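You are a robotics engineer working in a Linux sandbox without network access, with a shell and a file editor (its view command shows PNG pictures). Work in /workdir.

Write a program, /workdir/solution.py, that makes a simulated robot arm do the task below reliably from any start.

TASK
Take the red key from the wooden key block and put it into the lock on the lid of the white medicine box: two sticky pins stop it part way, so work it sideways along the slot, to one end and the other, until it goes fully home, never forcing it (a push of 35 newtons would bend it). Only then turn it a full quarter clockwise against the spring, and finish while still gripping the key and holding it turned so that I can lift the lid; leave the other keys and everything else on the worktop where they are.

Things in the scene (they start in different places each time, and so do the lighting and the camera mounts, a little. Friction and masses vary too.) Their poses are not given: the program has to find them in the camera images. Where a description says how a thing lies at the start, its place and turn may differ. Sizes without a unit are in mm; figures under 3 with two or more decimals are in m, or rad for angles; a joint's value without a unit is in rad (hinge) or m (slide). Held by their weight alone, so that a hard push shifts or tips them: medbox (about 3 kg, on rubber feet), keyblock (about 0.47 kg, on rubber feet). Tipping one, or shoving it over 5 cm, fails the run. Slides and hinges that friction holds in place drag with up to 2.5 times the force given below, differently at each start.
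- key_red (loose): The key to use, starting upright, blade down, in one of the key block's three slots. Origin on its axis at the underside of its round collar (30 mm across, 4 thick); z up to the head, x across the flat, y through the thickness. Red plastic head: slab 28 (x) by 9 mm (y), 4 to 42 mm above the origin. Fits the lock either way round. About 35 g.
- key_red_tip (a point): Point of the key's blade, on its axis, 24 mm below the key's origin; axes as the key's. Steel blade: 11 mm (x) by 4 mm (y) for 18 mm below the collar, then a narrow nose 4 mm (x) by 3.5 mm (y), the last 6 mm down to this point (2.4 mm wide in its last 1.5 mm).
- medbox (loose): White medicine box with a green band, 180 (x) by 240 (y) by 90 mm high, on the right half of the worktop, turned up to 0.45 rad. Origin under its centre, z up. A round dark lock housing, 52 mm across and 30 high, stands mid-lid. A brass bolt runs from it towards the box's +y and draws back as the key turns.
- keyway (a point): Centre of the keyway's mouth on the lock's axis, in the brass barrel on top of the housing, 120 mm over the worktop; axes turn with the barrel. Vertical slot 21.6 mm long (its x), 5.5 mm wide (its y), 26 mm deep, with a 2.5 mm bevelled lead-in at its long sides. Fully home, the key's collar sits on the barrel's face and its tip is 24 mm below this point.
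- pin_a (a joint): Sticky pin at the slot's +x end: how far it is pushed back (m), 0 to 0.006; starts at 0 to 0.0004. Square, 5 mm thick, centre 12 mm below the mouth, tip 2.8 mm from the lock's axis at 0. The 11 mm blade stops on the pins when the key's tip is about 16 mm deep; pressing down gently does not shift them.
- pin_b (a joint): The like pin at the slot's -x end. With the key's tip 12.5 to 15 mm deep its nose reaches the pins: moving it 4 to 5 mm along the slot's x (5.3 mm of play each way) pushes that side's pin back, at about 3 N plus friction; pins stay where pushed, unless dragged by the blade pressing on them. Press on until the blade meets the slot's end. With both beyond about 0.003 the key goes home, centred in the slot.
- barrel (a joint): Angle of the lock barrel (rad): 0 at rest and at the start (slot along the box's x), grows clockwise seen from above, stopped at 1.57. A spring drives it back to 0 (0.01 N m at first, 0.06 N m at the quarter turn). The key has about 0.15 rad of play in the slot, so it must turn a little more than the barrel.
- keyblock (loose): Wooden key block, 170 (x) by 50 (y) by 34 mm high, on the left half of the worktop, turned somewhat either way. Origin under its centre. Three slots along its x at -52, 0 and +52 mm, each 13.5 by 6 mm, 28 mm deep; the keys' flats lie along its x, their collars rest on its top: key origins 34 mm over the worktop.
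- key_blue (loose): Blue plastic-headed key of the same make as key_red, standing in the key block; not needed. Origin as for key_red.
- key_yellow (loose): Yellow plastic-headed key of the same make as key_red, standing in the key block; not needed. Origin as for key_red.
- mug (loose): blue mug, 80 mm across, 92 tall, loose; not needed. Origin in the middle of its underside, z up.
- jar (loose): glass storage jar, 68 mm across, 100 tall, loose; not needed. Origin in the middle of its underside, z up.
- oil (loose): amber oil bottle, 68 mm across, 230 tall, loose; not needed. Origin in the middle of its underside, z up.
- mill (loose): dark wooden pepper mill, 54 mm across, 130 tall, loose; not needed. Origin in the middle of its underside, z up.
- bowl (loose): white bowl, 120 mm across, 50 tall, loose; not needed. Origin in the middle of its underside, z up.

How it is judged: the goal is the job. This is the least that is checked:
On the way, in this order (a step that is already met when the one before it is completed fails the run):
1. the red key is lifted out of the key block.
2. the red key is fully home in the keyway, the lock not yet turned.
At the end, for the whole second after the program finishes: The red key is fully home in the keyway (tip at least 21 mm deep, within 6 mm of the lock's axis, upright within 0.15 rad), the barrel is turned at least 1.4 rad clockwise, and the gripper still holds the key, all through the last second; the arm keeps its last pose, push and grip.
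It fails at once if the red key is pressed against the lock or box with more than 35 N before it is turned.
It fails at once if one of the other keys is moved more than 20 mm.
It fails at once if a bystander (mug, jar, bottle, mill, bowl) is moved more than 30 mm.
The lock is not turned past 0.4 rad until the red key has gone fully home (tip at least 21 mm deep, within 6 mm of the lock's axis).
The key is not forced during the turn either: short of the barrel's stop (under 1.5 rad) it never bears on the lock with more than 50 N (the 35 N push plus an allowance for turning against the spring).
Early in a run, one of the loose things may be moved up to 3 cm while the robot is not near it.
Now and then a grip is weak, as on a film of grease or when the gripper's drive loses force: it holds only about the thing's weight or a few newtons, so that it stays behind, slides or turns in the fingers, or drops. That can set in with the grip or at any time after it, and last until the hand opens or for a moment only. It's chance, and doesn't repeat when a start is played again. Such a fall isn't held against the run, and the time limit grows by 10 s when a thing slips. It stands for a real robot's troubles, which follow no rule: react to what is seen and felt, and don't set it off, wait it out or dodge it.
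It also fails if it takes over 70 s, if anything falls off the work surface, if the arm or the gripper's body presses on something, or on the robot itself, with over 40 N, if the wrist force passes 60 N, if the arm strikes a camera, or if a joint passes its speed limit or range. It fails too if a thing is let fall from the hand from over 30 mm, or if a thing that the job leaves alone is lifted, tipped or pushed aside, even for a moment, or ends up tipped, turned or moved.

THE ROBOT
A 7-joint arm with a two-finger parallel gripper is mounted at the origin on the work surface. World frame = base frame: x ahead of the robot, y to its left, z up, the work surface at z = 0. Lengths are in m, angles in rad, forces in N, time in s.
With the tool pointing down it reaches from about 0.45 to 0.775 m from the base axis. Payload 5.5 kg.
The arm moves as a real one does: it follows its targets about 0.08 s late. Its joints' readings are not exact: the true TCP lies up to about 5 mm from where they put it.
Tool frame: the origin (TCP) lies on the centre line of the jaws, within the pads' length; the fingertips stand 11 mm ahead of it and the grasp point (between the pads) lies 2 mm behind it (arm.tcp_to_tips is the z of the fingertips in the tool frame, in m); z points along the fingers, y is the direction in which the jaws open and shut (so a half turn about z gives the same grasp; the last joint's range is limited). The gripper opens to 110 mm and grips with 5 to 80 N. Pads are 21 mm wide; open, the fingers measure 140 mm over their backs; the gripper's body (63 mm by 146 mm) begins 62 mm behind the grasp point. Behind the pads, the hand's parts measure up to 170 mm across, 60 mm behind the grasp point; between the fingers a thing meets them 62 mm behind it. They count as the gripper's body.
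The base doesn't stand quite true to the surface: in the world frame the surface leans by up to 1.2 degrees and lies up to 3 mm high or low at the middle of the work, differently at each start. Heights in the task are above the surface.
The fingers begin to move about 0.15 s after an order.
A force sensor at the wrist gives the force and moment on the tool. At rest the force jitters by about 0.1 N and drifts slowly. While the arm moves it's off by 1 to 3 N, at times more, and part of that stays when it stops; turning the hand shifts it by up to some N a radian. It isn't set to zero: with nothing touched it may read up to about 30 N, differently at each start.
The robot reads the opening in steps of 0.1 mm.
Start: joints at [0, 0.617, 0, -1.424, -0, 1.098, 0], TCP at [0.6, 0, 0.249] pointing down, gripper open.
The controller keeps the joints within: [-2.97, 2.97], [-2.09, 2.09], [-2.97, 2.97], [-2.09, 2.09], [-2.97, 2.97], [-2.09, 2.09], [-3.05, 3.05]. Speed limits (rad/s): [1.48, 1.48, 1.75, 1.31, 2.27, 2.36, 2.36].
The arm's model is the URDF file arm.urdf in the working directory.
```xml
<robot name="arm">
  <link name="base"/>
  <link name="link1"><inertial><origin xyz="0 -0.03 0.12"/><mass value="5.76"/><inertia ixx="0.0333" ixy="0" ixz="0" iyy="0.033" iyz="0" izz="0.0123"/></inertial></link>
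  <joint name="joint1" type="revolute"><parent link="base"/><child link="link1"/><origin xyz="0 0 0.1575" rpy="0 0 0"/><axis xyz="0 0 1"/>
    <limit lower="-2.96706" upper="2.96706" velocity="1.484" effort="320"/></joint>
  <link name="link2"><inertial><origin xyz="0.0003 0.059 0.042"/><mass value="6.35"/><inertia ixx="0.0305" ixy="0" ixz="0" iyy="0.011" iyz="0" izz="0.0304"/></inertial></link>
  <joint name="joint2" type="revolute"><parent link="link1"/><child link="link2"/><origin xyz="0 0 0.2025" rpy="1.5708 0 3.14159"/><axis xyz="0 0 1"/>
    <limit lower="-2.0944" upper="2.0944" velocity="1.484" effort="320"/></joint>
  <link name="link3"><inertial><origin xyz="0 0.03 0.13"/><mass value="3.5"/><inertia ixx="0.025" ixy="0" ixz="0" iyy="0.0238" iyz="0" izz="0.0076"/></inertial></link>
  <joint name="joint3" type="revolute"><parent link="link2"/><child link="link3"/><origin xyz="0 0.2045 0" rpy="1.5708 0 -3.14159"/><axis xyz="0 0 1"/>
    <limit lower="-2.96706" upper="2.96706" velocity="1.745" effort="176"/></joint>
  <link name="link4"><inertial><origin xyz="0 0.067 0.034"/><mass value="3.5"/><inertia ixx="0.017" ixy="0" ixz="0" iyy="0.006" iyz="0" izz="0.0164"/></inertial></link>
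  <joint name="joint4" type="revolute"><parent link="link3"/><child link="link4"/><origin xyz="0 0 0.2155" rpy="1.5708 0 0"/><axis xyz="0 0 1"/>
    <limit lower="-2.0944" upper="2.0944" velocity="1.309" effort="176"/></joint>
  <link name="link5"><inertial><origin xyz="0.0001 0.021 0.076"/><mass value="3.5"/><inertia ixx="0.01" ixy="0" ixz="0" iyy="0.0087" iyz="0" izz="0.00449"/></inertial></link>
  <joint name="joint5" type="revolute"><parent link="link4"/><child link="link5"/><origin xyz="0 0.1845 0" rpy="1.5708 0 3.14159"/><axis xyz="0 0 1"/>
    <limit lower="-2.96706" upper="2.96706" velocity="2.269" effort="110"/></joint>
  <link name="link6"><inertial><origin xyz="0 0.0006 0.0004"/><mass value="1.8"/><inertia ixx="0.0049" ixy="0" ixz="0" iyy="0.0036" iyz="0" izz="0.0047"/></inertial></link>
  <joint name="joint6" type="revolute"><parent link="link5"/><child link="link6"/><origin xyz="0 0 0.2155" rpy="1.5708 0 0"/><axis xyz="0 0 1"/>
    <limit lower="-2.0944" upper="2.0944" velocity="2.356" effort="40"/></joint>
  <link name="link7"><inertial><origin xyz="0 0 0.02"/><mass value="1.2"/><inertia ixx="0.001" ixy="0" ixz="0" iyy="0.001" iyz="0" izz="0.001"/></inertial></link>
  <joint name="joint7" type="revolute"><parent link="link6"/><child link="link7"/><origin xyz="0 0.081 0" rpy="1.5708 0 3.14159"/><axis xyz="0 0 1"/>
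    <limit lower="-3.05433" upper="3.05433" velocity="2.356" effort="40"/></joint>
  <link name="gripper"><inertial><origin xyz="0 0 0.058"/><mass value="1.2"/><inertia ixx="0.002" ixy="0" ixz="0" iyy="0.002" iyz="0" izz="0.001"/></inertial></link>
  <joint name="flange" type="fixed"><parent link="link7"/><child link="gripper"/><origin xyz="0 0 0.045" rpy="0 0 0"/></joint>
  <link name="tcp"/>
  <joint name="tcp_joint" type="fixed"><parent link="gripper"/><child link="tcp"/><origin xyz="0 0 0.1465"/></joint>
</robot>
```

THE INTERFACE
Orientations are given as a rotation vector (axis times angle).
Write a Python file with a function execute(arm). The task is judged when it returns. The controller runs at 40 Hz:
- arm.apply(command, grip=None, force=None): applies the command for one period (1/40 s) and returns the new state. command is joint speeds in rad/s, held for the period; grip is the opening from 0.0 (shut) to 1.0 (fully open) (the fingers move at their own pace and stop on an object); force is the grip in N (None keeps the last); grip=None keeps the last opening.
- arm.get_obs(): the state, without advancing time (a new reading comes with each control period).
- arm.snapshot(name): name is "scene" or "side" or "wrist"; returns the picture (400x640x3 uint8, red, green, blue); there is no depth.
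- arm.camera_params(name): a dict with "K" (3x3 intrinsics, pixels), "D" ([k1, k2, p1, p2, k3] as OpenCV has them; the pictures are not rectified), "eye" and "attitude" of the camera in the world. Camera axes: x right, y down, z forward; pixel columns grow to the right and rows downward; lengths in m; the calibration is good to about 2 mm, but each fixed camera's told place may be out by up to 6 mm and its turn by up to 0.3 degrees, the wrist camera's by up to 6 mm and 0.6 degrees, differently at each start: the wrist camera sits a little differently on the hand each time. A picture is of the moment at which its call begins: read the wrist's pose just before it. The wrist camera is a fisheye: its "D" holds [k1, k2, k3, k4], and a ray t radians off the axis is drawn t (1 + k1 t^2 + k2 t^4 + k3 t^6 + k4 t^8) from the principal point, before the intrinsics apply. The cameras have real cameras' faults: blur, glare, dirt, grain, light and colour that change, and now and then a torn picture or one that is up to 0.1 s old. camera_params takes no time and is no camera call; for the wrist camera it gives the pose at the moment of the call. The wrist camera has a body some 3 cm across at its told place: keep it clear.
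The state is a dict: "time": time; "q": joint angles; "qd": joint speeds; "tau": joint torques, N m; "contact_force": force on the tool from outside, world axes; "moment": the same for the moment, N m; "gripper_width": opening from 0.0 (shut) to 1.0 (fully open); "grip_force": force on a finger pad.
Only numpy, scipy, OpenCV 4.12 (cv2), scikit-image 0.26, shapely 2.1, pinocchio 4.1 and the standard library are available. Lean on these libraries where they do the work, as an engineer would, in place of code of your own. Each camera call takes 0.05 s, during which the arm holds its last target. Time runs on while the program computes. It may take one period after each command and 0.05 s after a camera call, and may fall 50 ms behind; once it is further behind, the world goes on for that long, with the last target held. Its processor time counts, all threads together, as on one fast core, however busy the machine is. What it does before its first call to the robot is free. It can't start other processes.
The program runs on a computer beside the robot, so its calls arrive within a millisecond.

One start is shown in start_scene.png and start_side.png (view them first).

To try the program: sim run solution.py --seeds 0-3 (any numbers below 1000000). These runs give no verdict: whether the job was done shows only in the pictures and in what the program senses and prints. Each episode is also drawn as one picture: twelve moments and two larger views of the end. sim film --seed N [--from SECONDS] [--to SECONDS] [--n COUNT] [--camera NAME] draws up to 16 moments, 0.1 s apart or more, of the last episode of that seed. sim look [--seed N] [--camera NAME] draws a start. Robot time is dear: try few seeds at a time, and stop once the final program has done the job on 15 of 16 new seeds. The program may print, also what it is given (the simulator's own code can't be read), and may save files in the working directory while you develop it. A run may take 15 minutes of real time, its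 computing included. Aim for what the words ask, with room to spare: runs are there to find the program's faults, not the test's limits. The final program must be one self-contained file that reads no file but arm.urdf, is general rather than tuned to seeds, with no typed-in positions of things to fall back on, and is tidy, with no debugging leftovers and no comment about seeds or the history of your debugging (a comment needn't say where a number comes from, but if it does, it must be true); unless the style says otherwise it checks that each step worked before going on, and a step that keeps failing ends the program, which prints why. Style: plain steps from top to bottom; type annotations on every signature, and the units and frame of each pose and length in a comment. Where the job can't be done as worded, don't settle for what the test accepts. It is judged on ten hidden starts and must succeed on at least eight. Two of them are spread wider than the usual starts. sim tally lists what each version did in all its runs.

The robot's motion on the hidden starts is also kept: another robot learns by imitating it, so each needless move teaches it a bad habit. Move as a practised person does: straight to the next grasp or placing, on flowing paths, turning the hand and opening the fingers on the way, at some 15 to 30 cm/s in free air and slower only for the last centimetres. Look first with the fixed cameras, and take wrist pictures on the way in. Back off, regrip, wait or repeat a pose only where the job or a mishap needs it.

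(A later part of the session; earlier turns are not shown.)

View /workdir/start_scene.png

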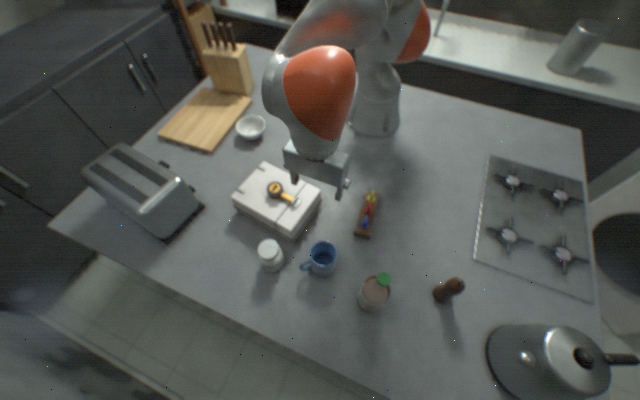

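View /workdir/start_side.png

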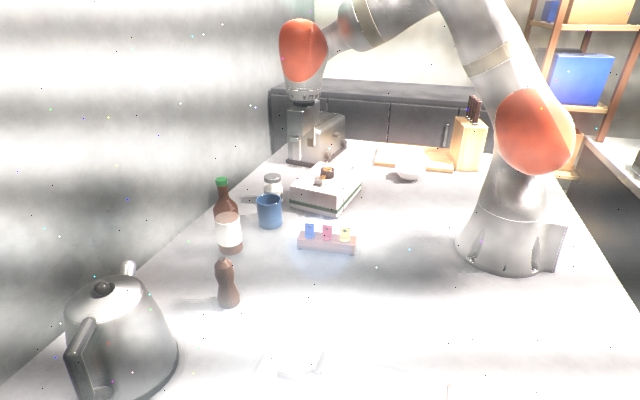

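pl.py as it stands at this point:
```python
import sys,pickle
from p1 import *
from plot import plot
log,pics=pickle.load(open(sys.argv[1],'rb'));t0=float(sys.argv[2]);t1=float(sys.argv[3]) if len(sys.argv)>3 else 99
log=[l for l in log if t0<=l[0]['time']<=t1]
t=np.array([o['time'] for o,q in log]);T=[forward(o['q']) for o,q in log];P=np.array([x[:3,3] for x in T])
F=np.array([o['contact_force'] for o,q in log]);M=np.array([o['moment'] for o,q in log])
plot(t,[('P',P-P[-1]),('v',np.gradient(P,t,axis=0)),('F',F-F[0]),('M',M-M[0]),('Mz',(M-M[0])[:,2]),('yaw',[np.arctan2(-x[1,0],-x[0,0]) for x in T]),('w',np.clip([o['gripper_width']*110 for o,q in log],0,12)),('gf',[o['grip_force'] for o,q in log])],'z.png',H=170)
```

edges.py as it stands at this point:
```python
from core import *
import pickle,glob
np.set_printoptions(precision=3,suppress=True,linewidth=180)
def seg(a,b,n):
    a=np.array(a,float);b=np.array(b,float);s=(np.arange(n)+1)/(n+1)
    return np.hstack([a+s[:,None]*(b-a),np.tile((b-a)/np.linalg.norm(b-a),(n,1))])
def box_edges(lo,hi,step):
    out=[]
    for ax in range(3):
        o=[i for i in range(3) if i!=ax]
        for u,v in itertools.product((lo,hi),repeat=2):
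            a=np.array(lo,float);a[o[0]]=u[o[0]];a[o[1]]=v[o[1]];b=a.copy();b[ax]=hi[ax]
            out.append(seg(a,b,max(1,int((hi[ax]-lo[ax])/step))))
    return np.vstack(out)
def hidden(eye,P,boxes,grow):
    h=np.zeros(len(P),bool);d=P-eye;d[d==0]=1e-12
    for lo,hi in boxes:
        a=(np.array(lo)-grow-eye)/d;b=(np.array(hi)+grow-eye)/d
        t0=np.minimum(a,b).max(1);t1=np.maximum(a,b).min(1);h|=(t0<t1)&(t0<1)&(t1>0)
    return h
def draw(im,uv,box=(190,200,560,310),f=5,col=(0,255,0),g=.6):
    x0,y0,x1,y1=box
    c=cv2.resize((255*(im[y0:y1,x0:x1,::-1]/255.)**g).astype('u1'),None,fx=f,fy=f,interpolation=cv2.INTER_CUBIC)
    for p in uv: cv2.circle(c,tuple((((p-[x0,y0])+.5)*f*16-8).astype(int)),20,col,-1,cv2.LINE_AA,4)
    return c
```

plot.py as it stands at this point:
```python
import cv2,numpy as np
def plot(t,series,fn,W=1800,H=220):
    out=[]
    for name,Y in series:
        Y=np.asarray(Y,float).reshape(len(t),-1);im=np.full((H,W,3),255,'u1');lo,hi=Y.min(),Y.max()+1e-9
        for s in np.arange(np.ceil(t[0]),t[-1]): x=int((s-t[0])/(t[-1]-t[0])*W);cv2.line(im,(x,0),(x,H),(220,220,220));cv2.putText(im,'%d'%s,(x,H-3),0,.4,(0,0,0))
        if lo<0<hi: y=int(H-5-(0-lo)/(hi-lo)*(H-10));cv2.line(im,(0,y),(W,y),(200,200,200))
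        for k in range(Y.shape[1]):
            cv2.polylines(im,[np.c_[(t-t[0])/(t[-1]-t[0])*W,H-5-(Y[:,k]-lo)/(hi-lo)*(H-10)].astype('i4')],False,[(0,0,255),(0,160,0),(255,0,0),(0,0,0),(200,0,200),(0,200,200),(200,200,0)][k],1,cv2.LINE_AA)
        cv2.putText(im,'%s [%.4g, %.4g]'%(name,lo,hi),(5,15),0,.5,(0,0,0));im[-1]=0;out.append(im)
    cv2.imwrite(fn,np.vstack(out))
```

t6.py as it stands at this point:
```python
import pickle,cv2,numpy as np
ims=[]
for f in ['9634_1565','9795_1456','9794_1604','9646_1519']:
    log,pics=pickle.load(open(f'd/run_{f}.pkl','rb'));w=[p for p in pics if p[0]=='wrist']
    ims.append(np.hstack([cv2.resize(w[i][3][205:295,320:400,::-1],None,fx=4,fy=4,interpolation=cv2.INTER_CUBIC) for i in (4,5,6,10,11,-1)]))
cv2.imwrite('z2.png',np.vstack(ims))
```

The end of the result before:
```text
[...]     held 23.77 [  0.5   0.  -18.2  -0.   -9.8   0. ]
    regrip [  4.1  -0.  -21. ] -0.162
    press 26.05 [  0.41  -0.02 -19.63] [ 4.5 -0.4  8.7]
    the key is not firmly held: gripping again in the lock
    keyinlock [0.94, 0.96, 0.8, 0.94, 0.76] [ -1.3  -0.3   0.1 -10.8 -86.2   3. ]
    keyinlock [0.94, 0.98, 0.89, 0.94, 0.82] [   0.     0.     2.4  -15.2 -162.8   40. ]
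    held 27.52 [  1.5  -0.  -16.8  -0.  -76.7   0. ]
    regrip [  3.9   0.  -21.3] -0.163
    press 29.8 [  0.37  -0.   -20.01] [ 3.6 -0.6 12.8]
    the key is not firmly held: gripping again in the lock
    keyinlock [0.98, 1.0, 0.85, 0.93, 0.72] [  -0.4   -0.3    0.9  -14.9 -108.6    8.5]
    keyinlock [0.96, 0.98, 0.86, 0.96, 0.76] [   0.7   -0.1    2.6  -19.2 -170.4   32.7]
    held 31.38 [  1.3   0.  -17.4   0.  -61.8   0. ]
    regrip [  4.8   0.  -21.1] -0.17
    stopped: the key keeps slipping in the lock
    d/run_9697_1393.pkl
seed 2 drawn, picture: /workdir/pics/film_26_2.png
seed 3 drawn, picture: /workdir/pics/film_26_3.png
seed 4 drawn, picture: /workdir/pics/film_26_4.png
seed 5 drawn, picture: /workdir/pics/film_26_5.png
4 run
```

```bash
cd /workdir; python3 pl.py d/run_9646_1519.pkl 2; cat > t8.py <<'E'
from cur import *
from edges import draw
import pickle,time
np.set_printoptions(precision=2,suppress=True,linewidth=200)
def V(p): return View(p[3],p[2]['K'],p[2]['D'],pose(p[2]['eye'],p[2]['attitude']),True)
def H(p): return placed(forward(p[4]['q']),hand_shape(p[4]['gripper_width']*.11))
ims=[]
for f,idx in [('9892_1849',(5,6,10,11,12)),('9697_1393',(5,6,10,11,12)),('9794_1604',(3,4,5,8,9))]:
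    log,pics=pickle.load(open(f'd/run_{f}.pkl','rb'));w=[p for p in pics if p[0]=='wrist']
    v=V(w[0]);m=locate(replace(v,camera=np.eye(4)),placed(inverse(v.camera),H(w[0])),np.eye(4),[.0035]*3+[.005]*3)
    held=inverse(pose((0,0,GRIP_HEIGHT))@DOWN);row=[]
    for i in idx:
        p=w[i];v=V(p);v.camera=v.camera@inverse(m.frame);E=forward(p[4]['q'])@held
        row.append(draw(v.image,outline(v,RED_KEY,E,H(p),.012).pixels,(333,212,387,292),7,g=.8))
    ims.append(np.hstack(row))
cv2.imwrite('z2.png',np.vstack(ims))
log,pics=pickle.load(open('d/run_9646_1519.pkl','rb'))
for o,q in log:
    if 2.9<o['time']<3.5 or o['time']>7.3: print('%.3f'%o['time'],'%.2f %.1f'%(o['gripper_width']*110,o['grip_force']),'%.1f %.1f'%(forward(o['q'])[2,3]*1e3,forward(q)[2,3]*1e3),o['contact_force']-log[0][0]['contact_force'])
E
python3 t8.py
```

View /workdir/z.png

View /workdir/z2.png

```text
2.925 45.97 0.0 52.7 52.4 [ 0.47 -1.01 -1.18]
2.950 45.97 0.0 52.5 52.4 [ 0.39 -0.76 -0.88]
3.075 29.02 0.0 52.4 52.4 [ 0.45 -1.04 -0.16]
3.100 20.18 0.0 52.4 52.4 [ 0.55 -0.94 -0.33]
3.125 11.93 0.0 52.4 52.4 [ 0.52 -0.75 -0.29]
3.150 8.69 80.0 52.4 52.4 [ 0.86 -0.76 -0.43]
3.175 8.69 80.0 52.4 52.4 [ 0.51 -0.61 -0.43]
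3.200 8.69 80.0 52.4 52.5 [ 0.73 -0.65 -0.57]
3.225 8.69 80.0 52.4 52.8 [ 0.66 -0.9  -0.71]
3.250 8.69 80.0 52.5 53.4 [ 0.63 -0.83 -1.17]
3.275 8.69 80.0 52.7 54.3 [ 0.49 -0.67 -1.45]
3.300 8.69 80.0 53.0 55.6 [ 0.59 -0.93 -1.74]
3.325 8.84 45.0 53.7 57.3 [ 0.46 -0.92 -1.89]
3.400 8.84 16.3 56.5 57.3 [ 0.33 -0.9   0.48]
3.425 8.84 15.8 57.0 57.2 [ 0.29 -0.7   0.13]
3.450 8.84 15.6 57.2 57.2 [ 0.25 -0.88 -0.28]
3.475 8.84 15.6 57.2 57.2 [ 0.48 -0.73 -0.61]
7.350 29.02 0.0 52.7 52.6 [ 0.25 -0.9  -0.37]
7.375 20.18 0.0 52.6 52.6 [ 0.19 -0.88 -0.17]
7.400 11.93 0.0 52.7 52.6 [ 0.37 -0.87 -0.37]
7.425 8.69 80.0 52.7 52.6 [ 0.51 -0.42  0.64]
7.450 8.69 80.0 52.7 52.7 [ 0.3  -0.72  0.08]
7.475 8.69 80.0 52.7 52.8 [ 0.38 -0.71 -0.25]
7.500 8.69 80.0 52.7 53.1 [ 0.51 -0.76 -0.62]
7.525 8.69 80.0 52.8 53.7 [ 0.39 -0.96 -1.18]
7.550 8.69 80.0 52.9 54.6 [ 0.44 -0.89 -1.55]
7.575 8.69 80.0 53.3 55.8 [ 0.44 -0.98 -1.66]
7.600 8.69 80.0 53.9 57.5 [ 0.32 -1.03 -1.61]
7.625 8.69 80.0 54.8 59.6 [ 0.54 -0.76 -2.24]
7.650 8.69 80.0 56.2 62.2 [ 0.37 -0.98 -2.1 ]
7.675 8.84 45.0 57.8 65.2 [ 0.48 -0.86 -2.03]
7.750 8.99 3.7 63.8 65.2 [ 0.5  -0.53  1.95]
7.775 8.99 2.7 64.7 65.2 [ 0.4  -0.95  0.85]
7.800 8.99 2.4 65.1 65.0 [ 0.34 -0.95  0.21]
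7.825 8.99 2.4 65.2 64.7 [ 0.29 -0.71 -0.15]
7.850 8.69 80.1 65.2 64.3 [-0.05 -1.21 -0.26]
7.875 8.69 80.0 65.0 63.7 [ 0.37 -0.82 -0.18]
7.900 8.69 80.0 64.6 63.0 [ 0.11 -0.81 -0.21]
7.925 8.69 80.0 64.2 62.2 [ 0.27 -0.88 -0.15]
7.950 8.69 80.0 63.6 61.3 [ 0.32 -0.63 -0.2 ]
7.975 8.69 80.0 62.9 60.4 [ 0.38 -0.45 -0.69]
8.000 8.69 80.0 62.2 59.6 [ 0.15 -0.62 -0.53]
8.025 8.69 80.0 61.3 58.7 [ 0.23 -0.62 -0.05]
8.050 8.69 80.0 60.5 57.9 [ 0.54 -0.92 -0.57]
8.075 8.69 80.0 59.6 57.2 [ 0.51 -0.89 -0.62]
8.100 8.69 80.0 58.7 56.6 [ 0.42 -0.81 -0.94]
8.125 8.69 80.0 58.0 56.2 [-3.8  -2.06 22.38]
8.150 8.69 80.0 57.6 55.9 [-11.62  -6.49  53.17]
```

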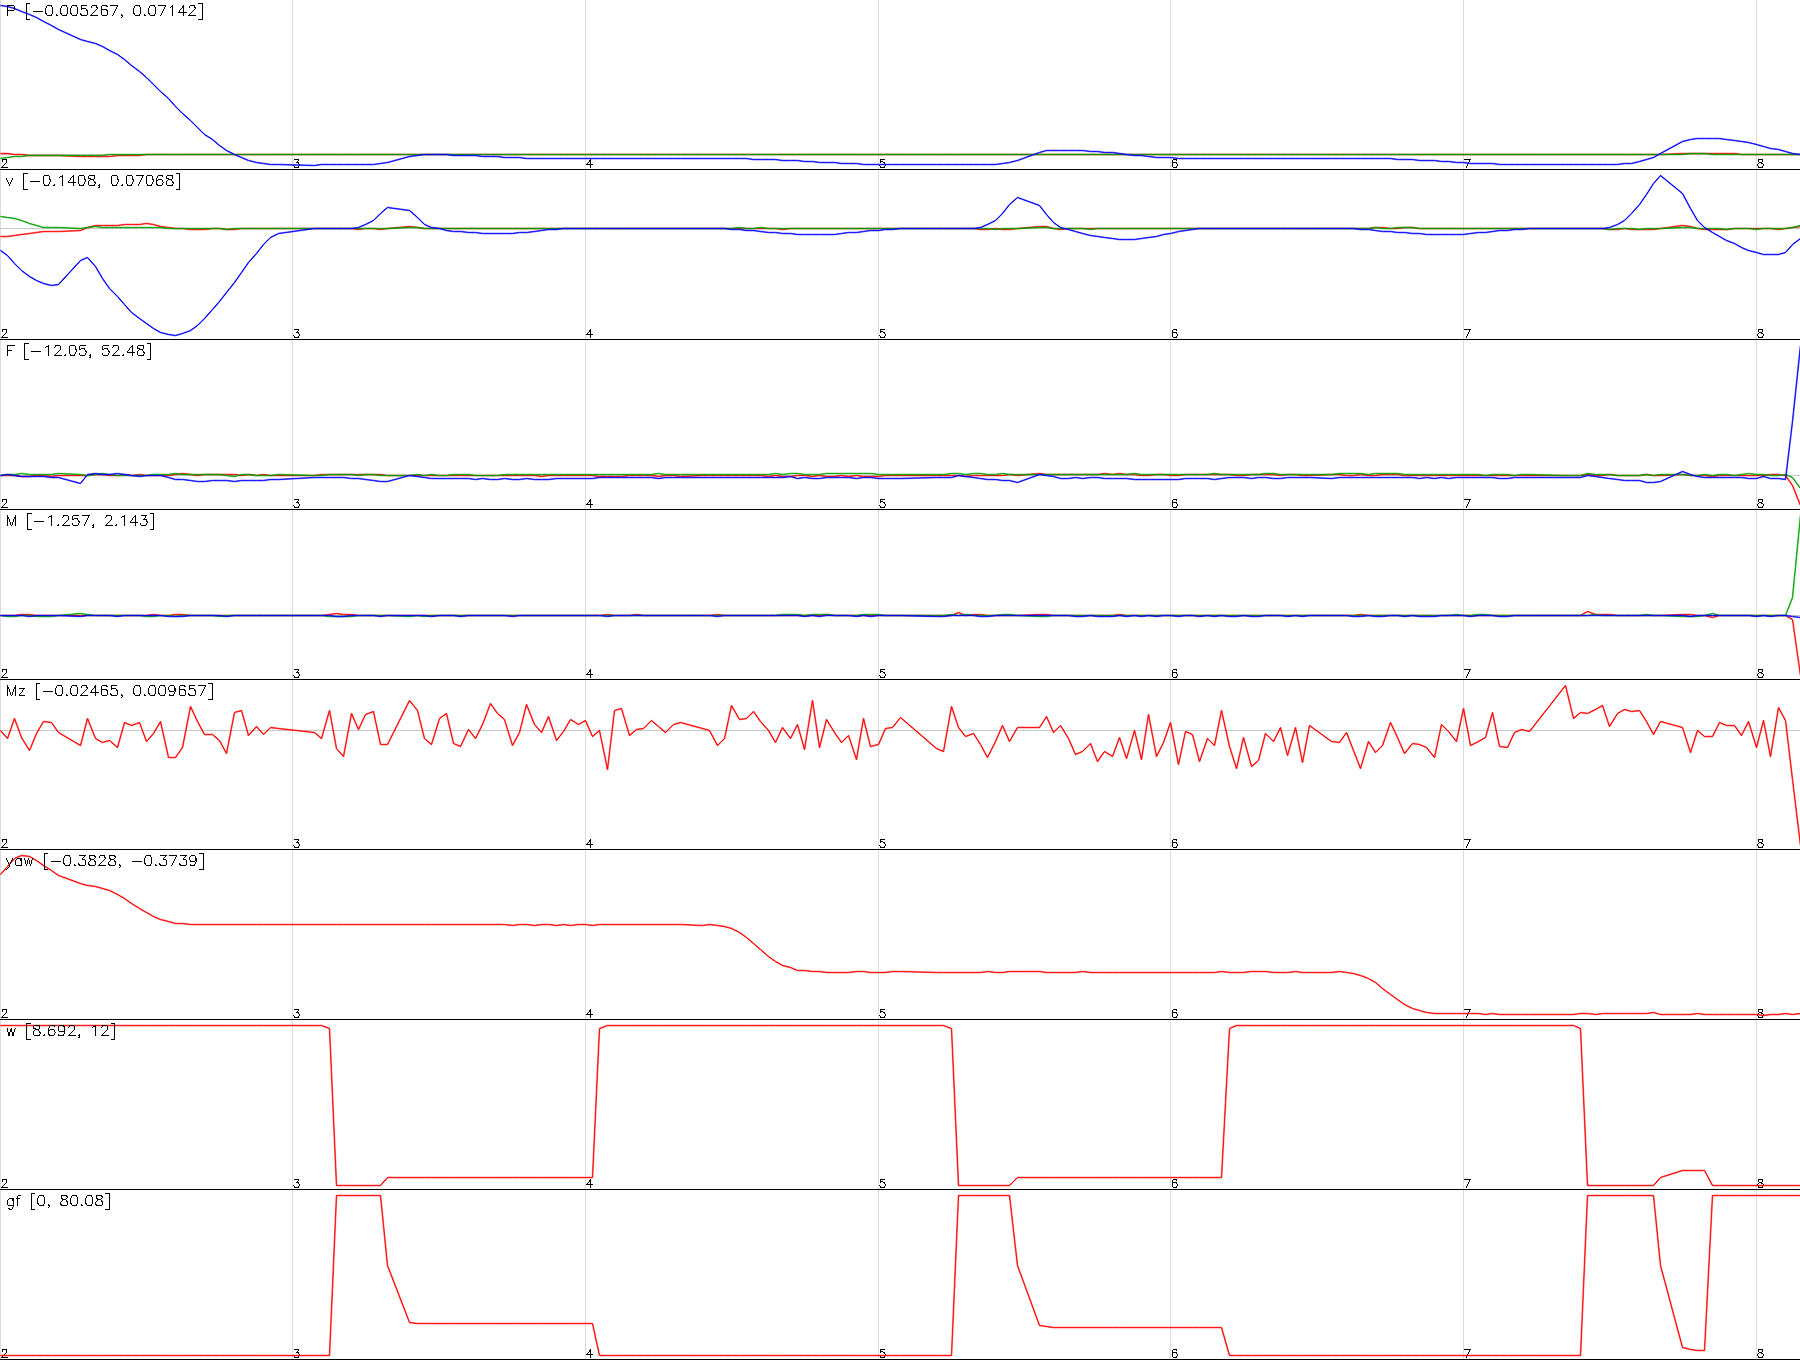

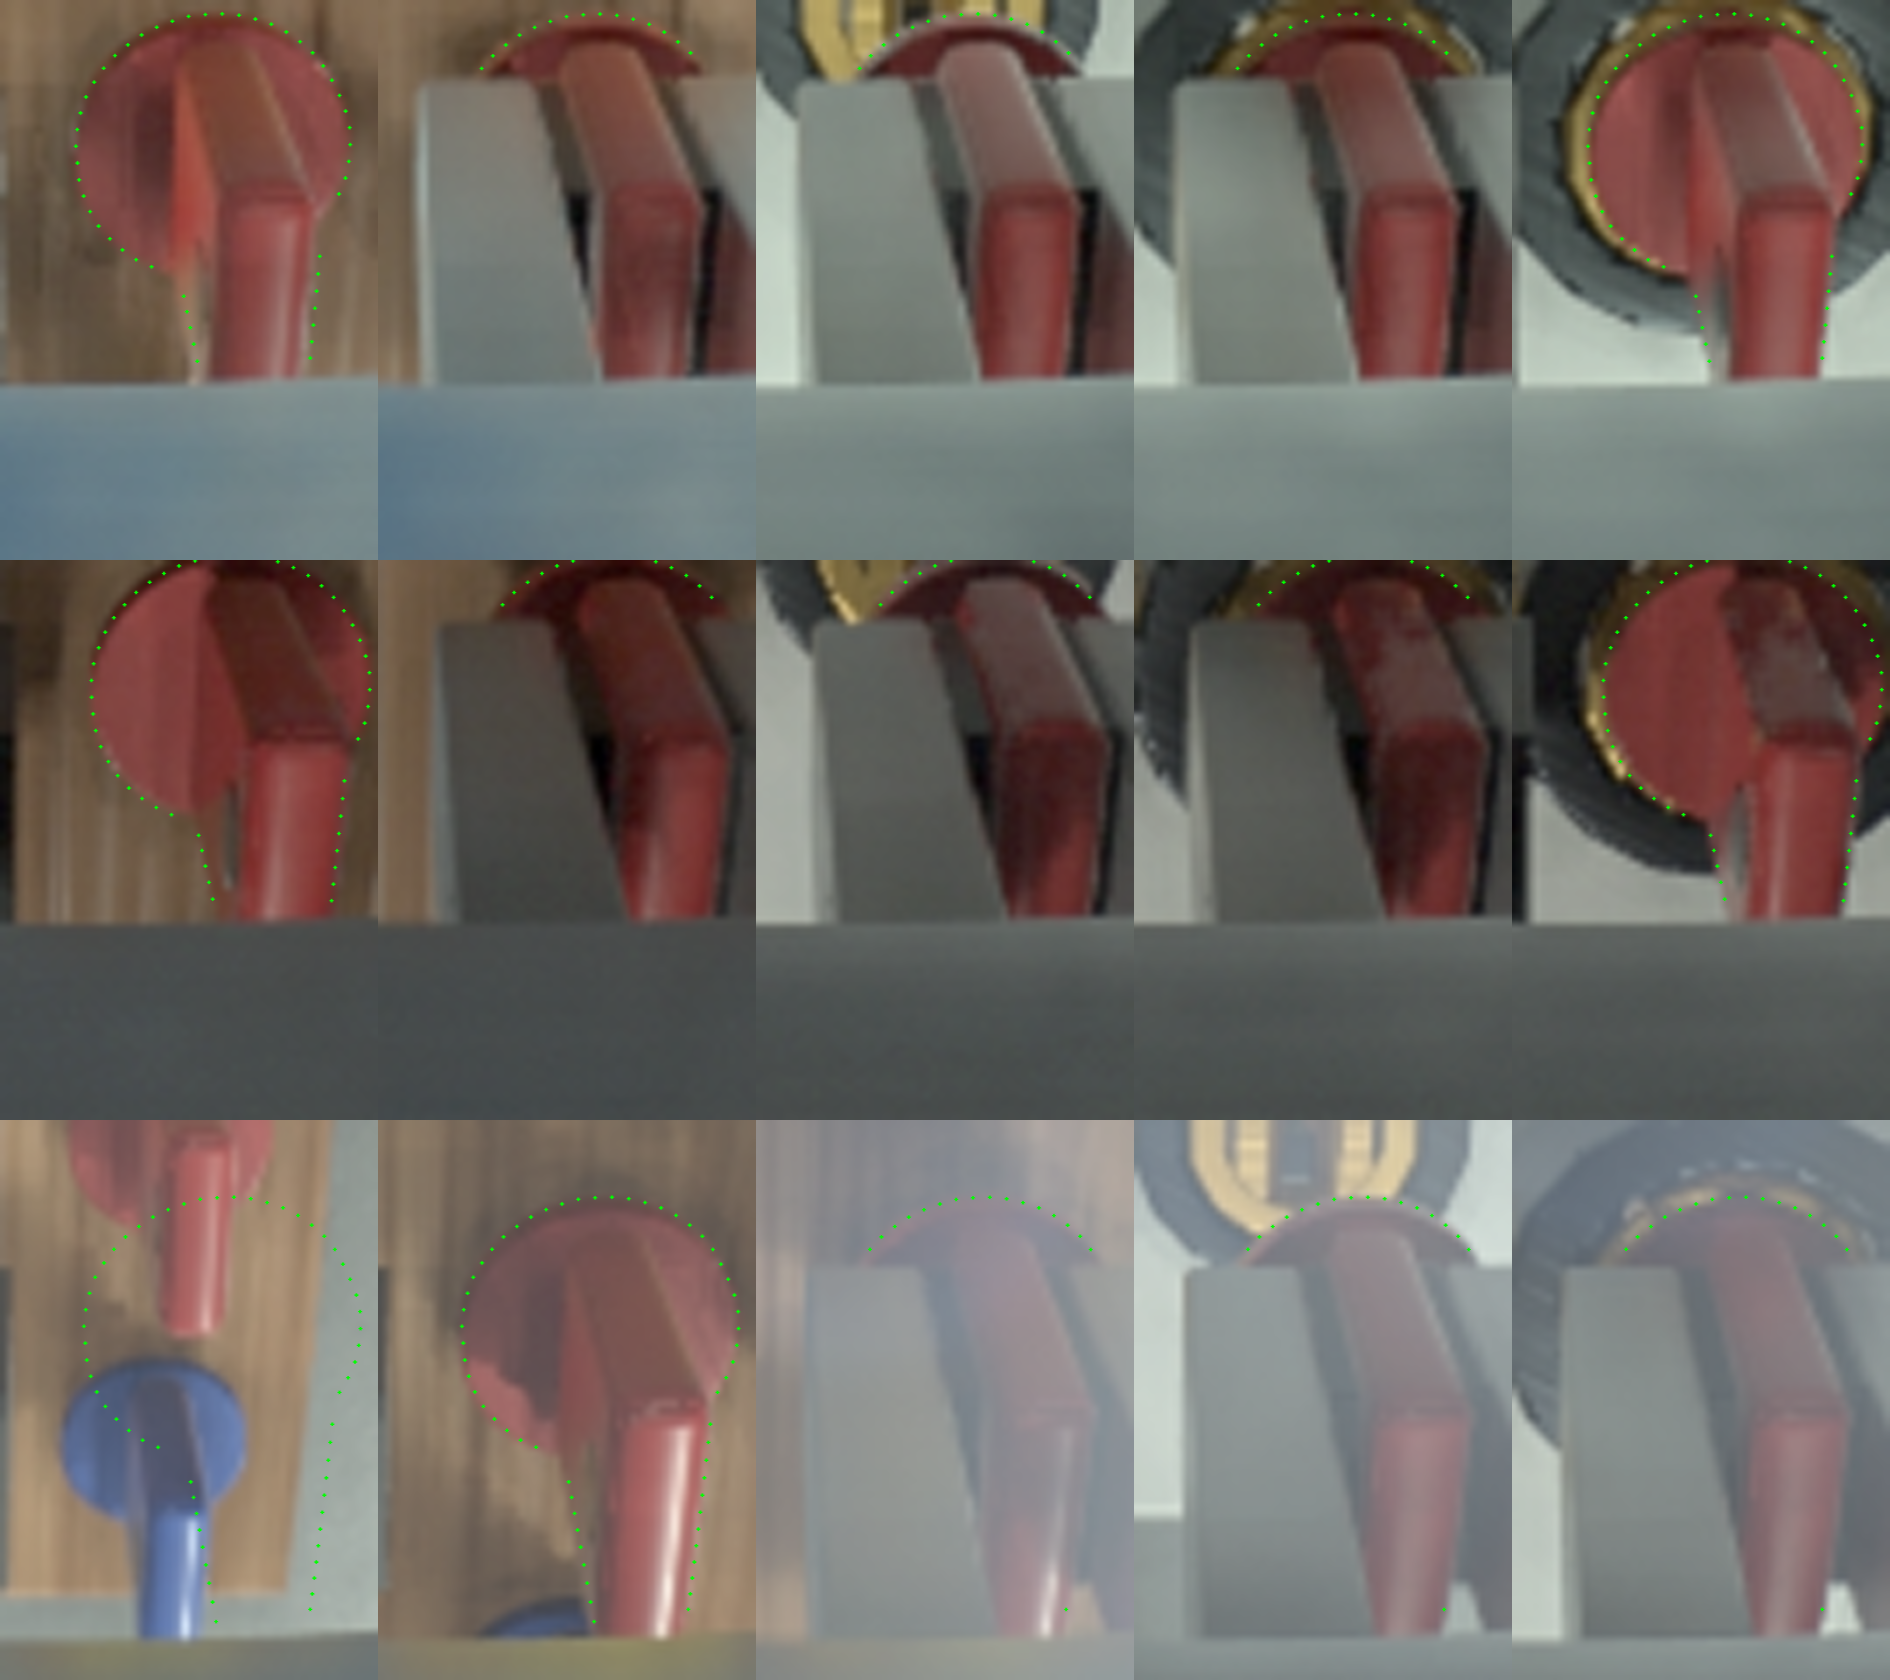

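```bash
cd /workdir; cat > t9.py <<'E'
from cur import *
from edges import draw
import pickle,glob
np.set_printoptions(precision=1,suppress=True,linewidth=200)
def V(p): return View(p[3],p[2]['K'],p[2]['D'],pose(p[2]['eye'],p[2]['attitude']),True)
def H(p): return placed(forward(p[4]['q']),hand_shape(p[4]['gripper_width']*.11))
def mk(z0,zc,w=.0135,r=.0027): return [Solid(cuboid((-w,w),(-.0042,.0042),(zc,.042),r),RED,2),Solid(cuboid((-.014,.014),(-.0045,.0045),(.004,.042)),RED,3,0),Solid(cylinder(.0149,z0,.004),RED,3)]
models={'old':RED_KEY,'a':mk(0,.036),'b':mk(.002,.036),'c':mk(.003,.036),'d':mk(.002,.0385,.0135,.0015)}
res={k:[] for k in models};ims=[]
for f in sorted(glob.glob('d/run_*')+glob.glob('d/rec_*')):
    pics=pickle.load(open(f,'rb'))[1];w=[p for p in pics if p[0]=='wrist']
    K,sl=find_keys([View(p[3],p[2]['K'],p[2]['D'],pose(p[2]['eye'],p[2]['attitude']),False) for p in pics[:2]])
    v=V(w[0]);m=locate(replace(v,camera=np.eye(4)),placed(inverse(v.camera),H(w[0])),np.eye(4),[.0035]*3+[.005]*3)
    c=[p for p in w if p[4]['gripper_width']>.4 and p[4]['time']<4 and .075<forward(p[4]['q'])[2,3]<.125]
    if not c: continue
    p=c[-1];v=V(p);v.camera=v.camera@inverse(m.frame);E=locate(v,block_shape(sl),K,ROUGH,H(p)).frame
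    for k,S in models.items():
        a=locate(v,S,E@pose((.001,0,.002),(0,.05,0)),(0.003, 0.0015, 0.005, 0.05, 0.1, 0.05),H(p));res[k].append(np.r_[offset(E,a.frame)[[0,2,4]]*1e3,a.quality*100])
    ims.append(draw(v.image,outline(v,models['b'],E,H(p),.012).pixels,(328,190,388,280),5,g=.8))
for k in res: print(k);print(np.array(res[k]).T)
cv2.imwrite('z2.png',np.vstack([np.hstack(ims[:5]),np.hstack(ims[5:10])]))
from plot import plot
log=pickle.load(open('d/run_9794_1604.pkl','rb'))[0];L=[o for o,q in log if 12.2<o['time']]
for o in L[::3]: print('%.2f %.3f %.3f'%(o['time'],o['q'][6]-L[0]['q'][6],o['moment'][2]-L[0]['moment'][2]),end=' | ')
E
python3 t9.py
```

View /workdir/z2.png

```text
old
[[  0.5   0.6   1.   -0.1  -0.8  -0.1  -0.    0.6   0.2   0.1]
 [  0.6   1.4   2.   -0.7  -1.3  -0.1  -0.9   1.3   0.6   0.3]
 [  6.2  11.7  -5.6 -11.6  36.7   4.1  -9.1  -2.2   8.8   6. ]
 [ 87.3  94.5  92.5  92.6  95.7  91.1  95.9  87.2 100.   95.8]]
a
[[  0.4   0.4   0.9   0.   -1.   -0.9  -0.4   0.7  -0.3   0.1]
 [  0.6   0.8   1.9   0.   -2.1  -1.8  -1.9   1.8  -0.3   0.2]
 [  5.3   1.9  -9.6   5.7  -1.8  -3.5 -16.6  -2.7 -30.    0.1]
 [ 95.6  94.2  84.1 100.   96.7  91.5  92.2  93.2  80.3 100. ]]
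b
[[  0.2   0.2   2.    0.7  -0.4  -0.6   0.1   0.8   0.    0.6]
 [  0.5   0.6   2.8   1.   -0.9  -1.2  -0.8   2.    0.4   1.3]
 [  6.9   2.7 -22.6  -1.7   6.7  -9.8 -13.3  -3.2   3.6  -1.1]
 [ 93.7  92.2  83.1 100.   96.4  93.   86.4  96.5  96.6  98.3]]
c
[[  0.6   0.6   2.4   0.7  -0.   -0.1   0.5   0.9   0.6   1.1]
 [  0.9   1.2   3.    1.1  -0.4  -0.4  -0.3   2.3   1.3   2. ]
 [  7.5   5.5 -28.6  -0.3   2.8 -12.2 -16.1  -2.9  -3.3  -4.3]
 [ 91.9  92.2  82.8 100.   96.5  89.5  89.7 100.   96.6 100. ]]
d
[[ -0.2   0.1   1.5   0.2  -0.4  -0.4  -0.2   0.3   0.3   0.5]
 [ -0.7   0.1   1.7  -0.1  -1.3  -1.3  -1.7   0.7   0.4   0.6]
 [ 27.7  12.4 -10.6   9.1  18.7  -7.1  -0.3   0.    9.1   3.6]
 [ 96.9  92.4  83.3  98.5  94.8  89.7  88.3  93.1  93.2  94.9]]
12.22 0.000 0.000 | 12.35 0.000 0.015 | 12.43 0.005 0.025 | 12.50 0.028 0.019 | 12.57 0.073 0.017 | 12.65 0.141 0.016 | 12.72 0.230 0.018 | 12.80 0.332 0.011 | 12.88 0.436 0.001 | 12.95 0.540 -0.003 | 13.03 0.644 -0.007 | 13.10 0.749 -0.017 | 13.18 0.853 -0.017 | 13.25 0.958 -0.013 | 13.32 1.062 -0.025 | 13.40 1.167 -0.025 | 13.47 1.271 -0.026 | 13.55 1.363 -0.038 | 13.62 1.435 -0.030 | 13.70 1.490 -0.033 | 13.78 1.532 -0.034 | 13.85 1.563 -0.032 | 13.93 1.588 -0.035 | 14.00 1.607 -0.026 | 14.07 1.626 -0.027 | 14.15 1.645 -0.030 | 14.22 1.664 -0.021 | 14.30 1.683 -0.017 | 14.38 1.701 -0.026 | 14.45 1.720 -0.027 | 14.53 1.739 -0.019 | 14.60 1.758 -0.010 | 14.68 1.776 0.004 | 14.75 1.795 0.026 | 14.82 1.814 0.053 | 14.90 1.832 0.084 | 14.97 1.850 0.097 | 15.05 1.856 0.112 | 15.12 1.857 0.116 |
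```

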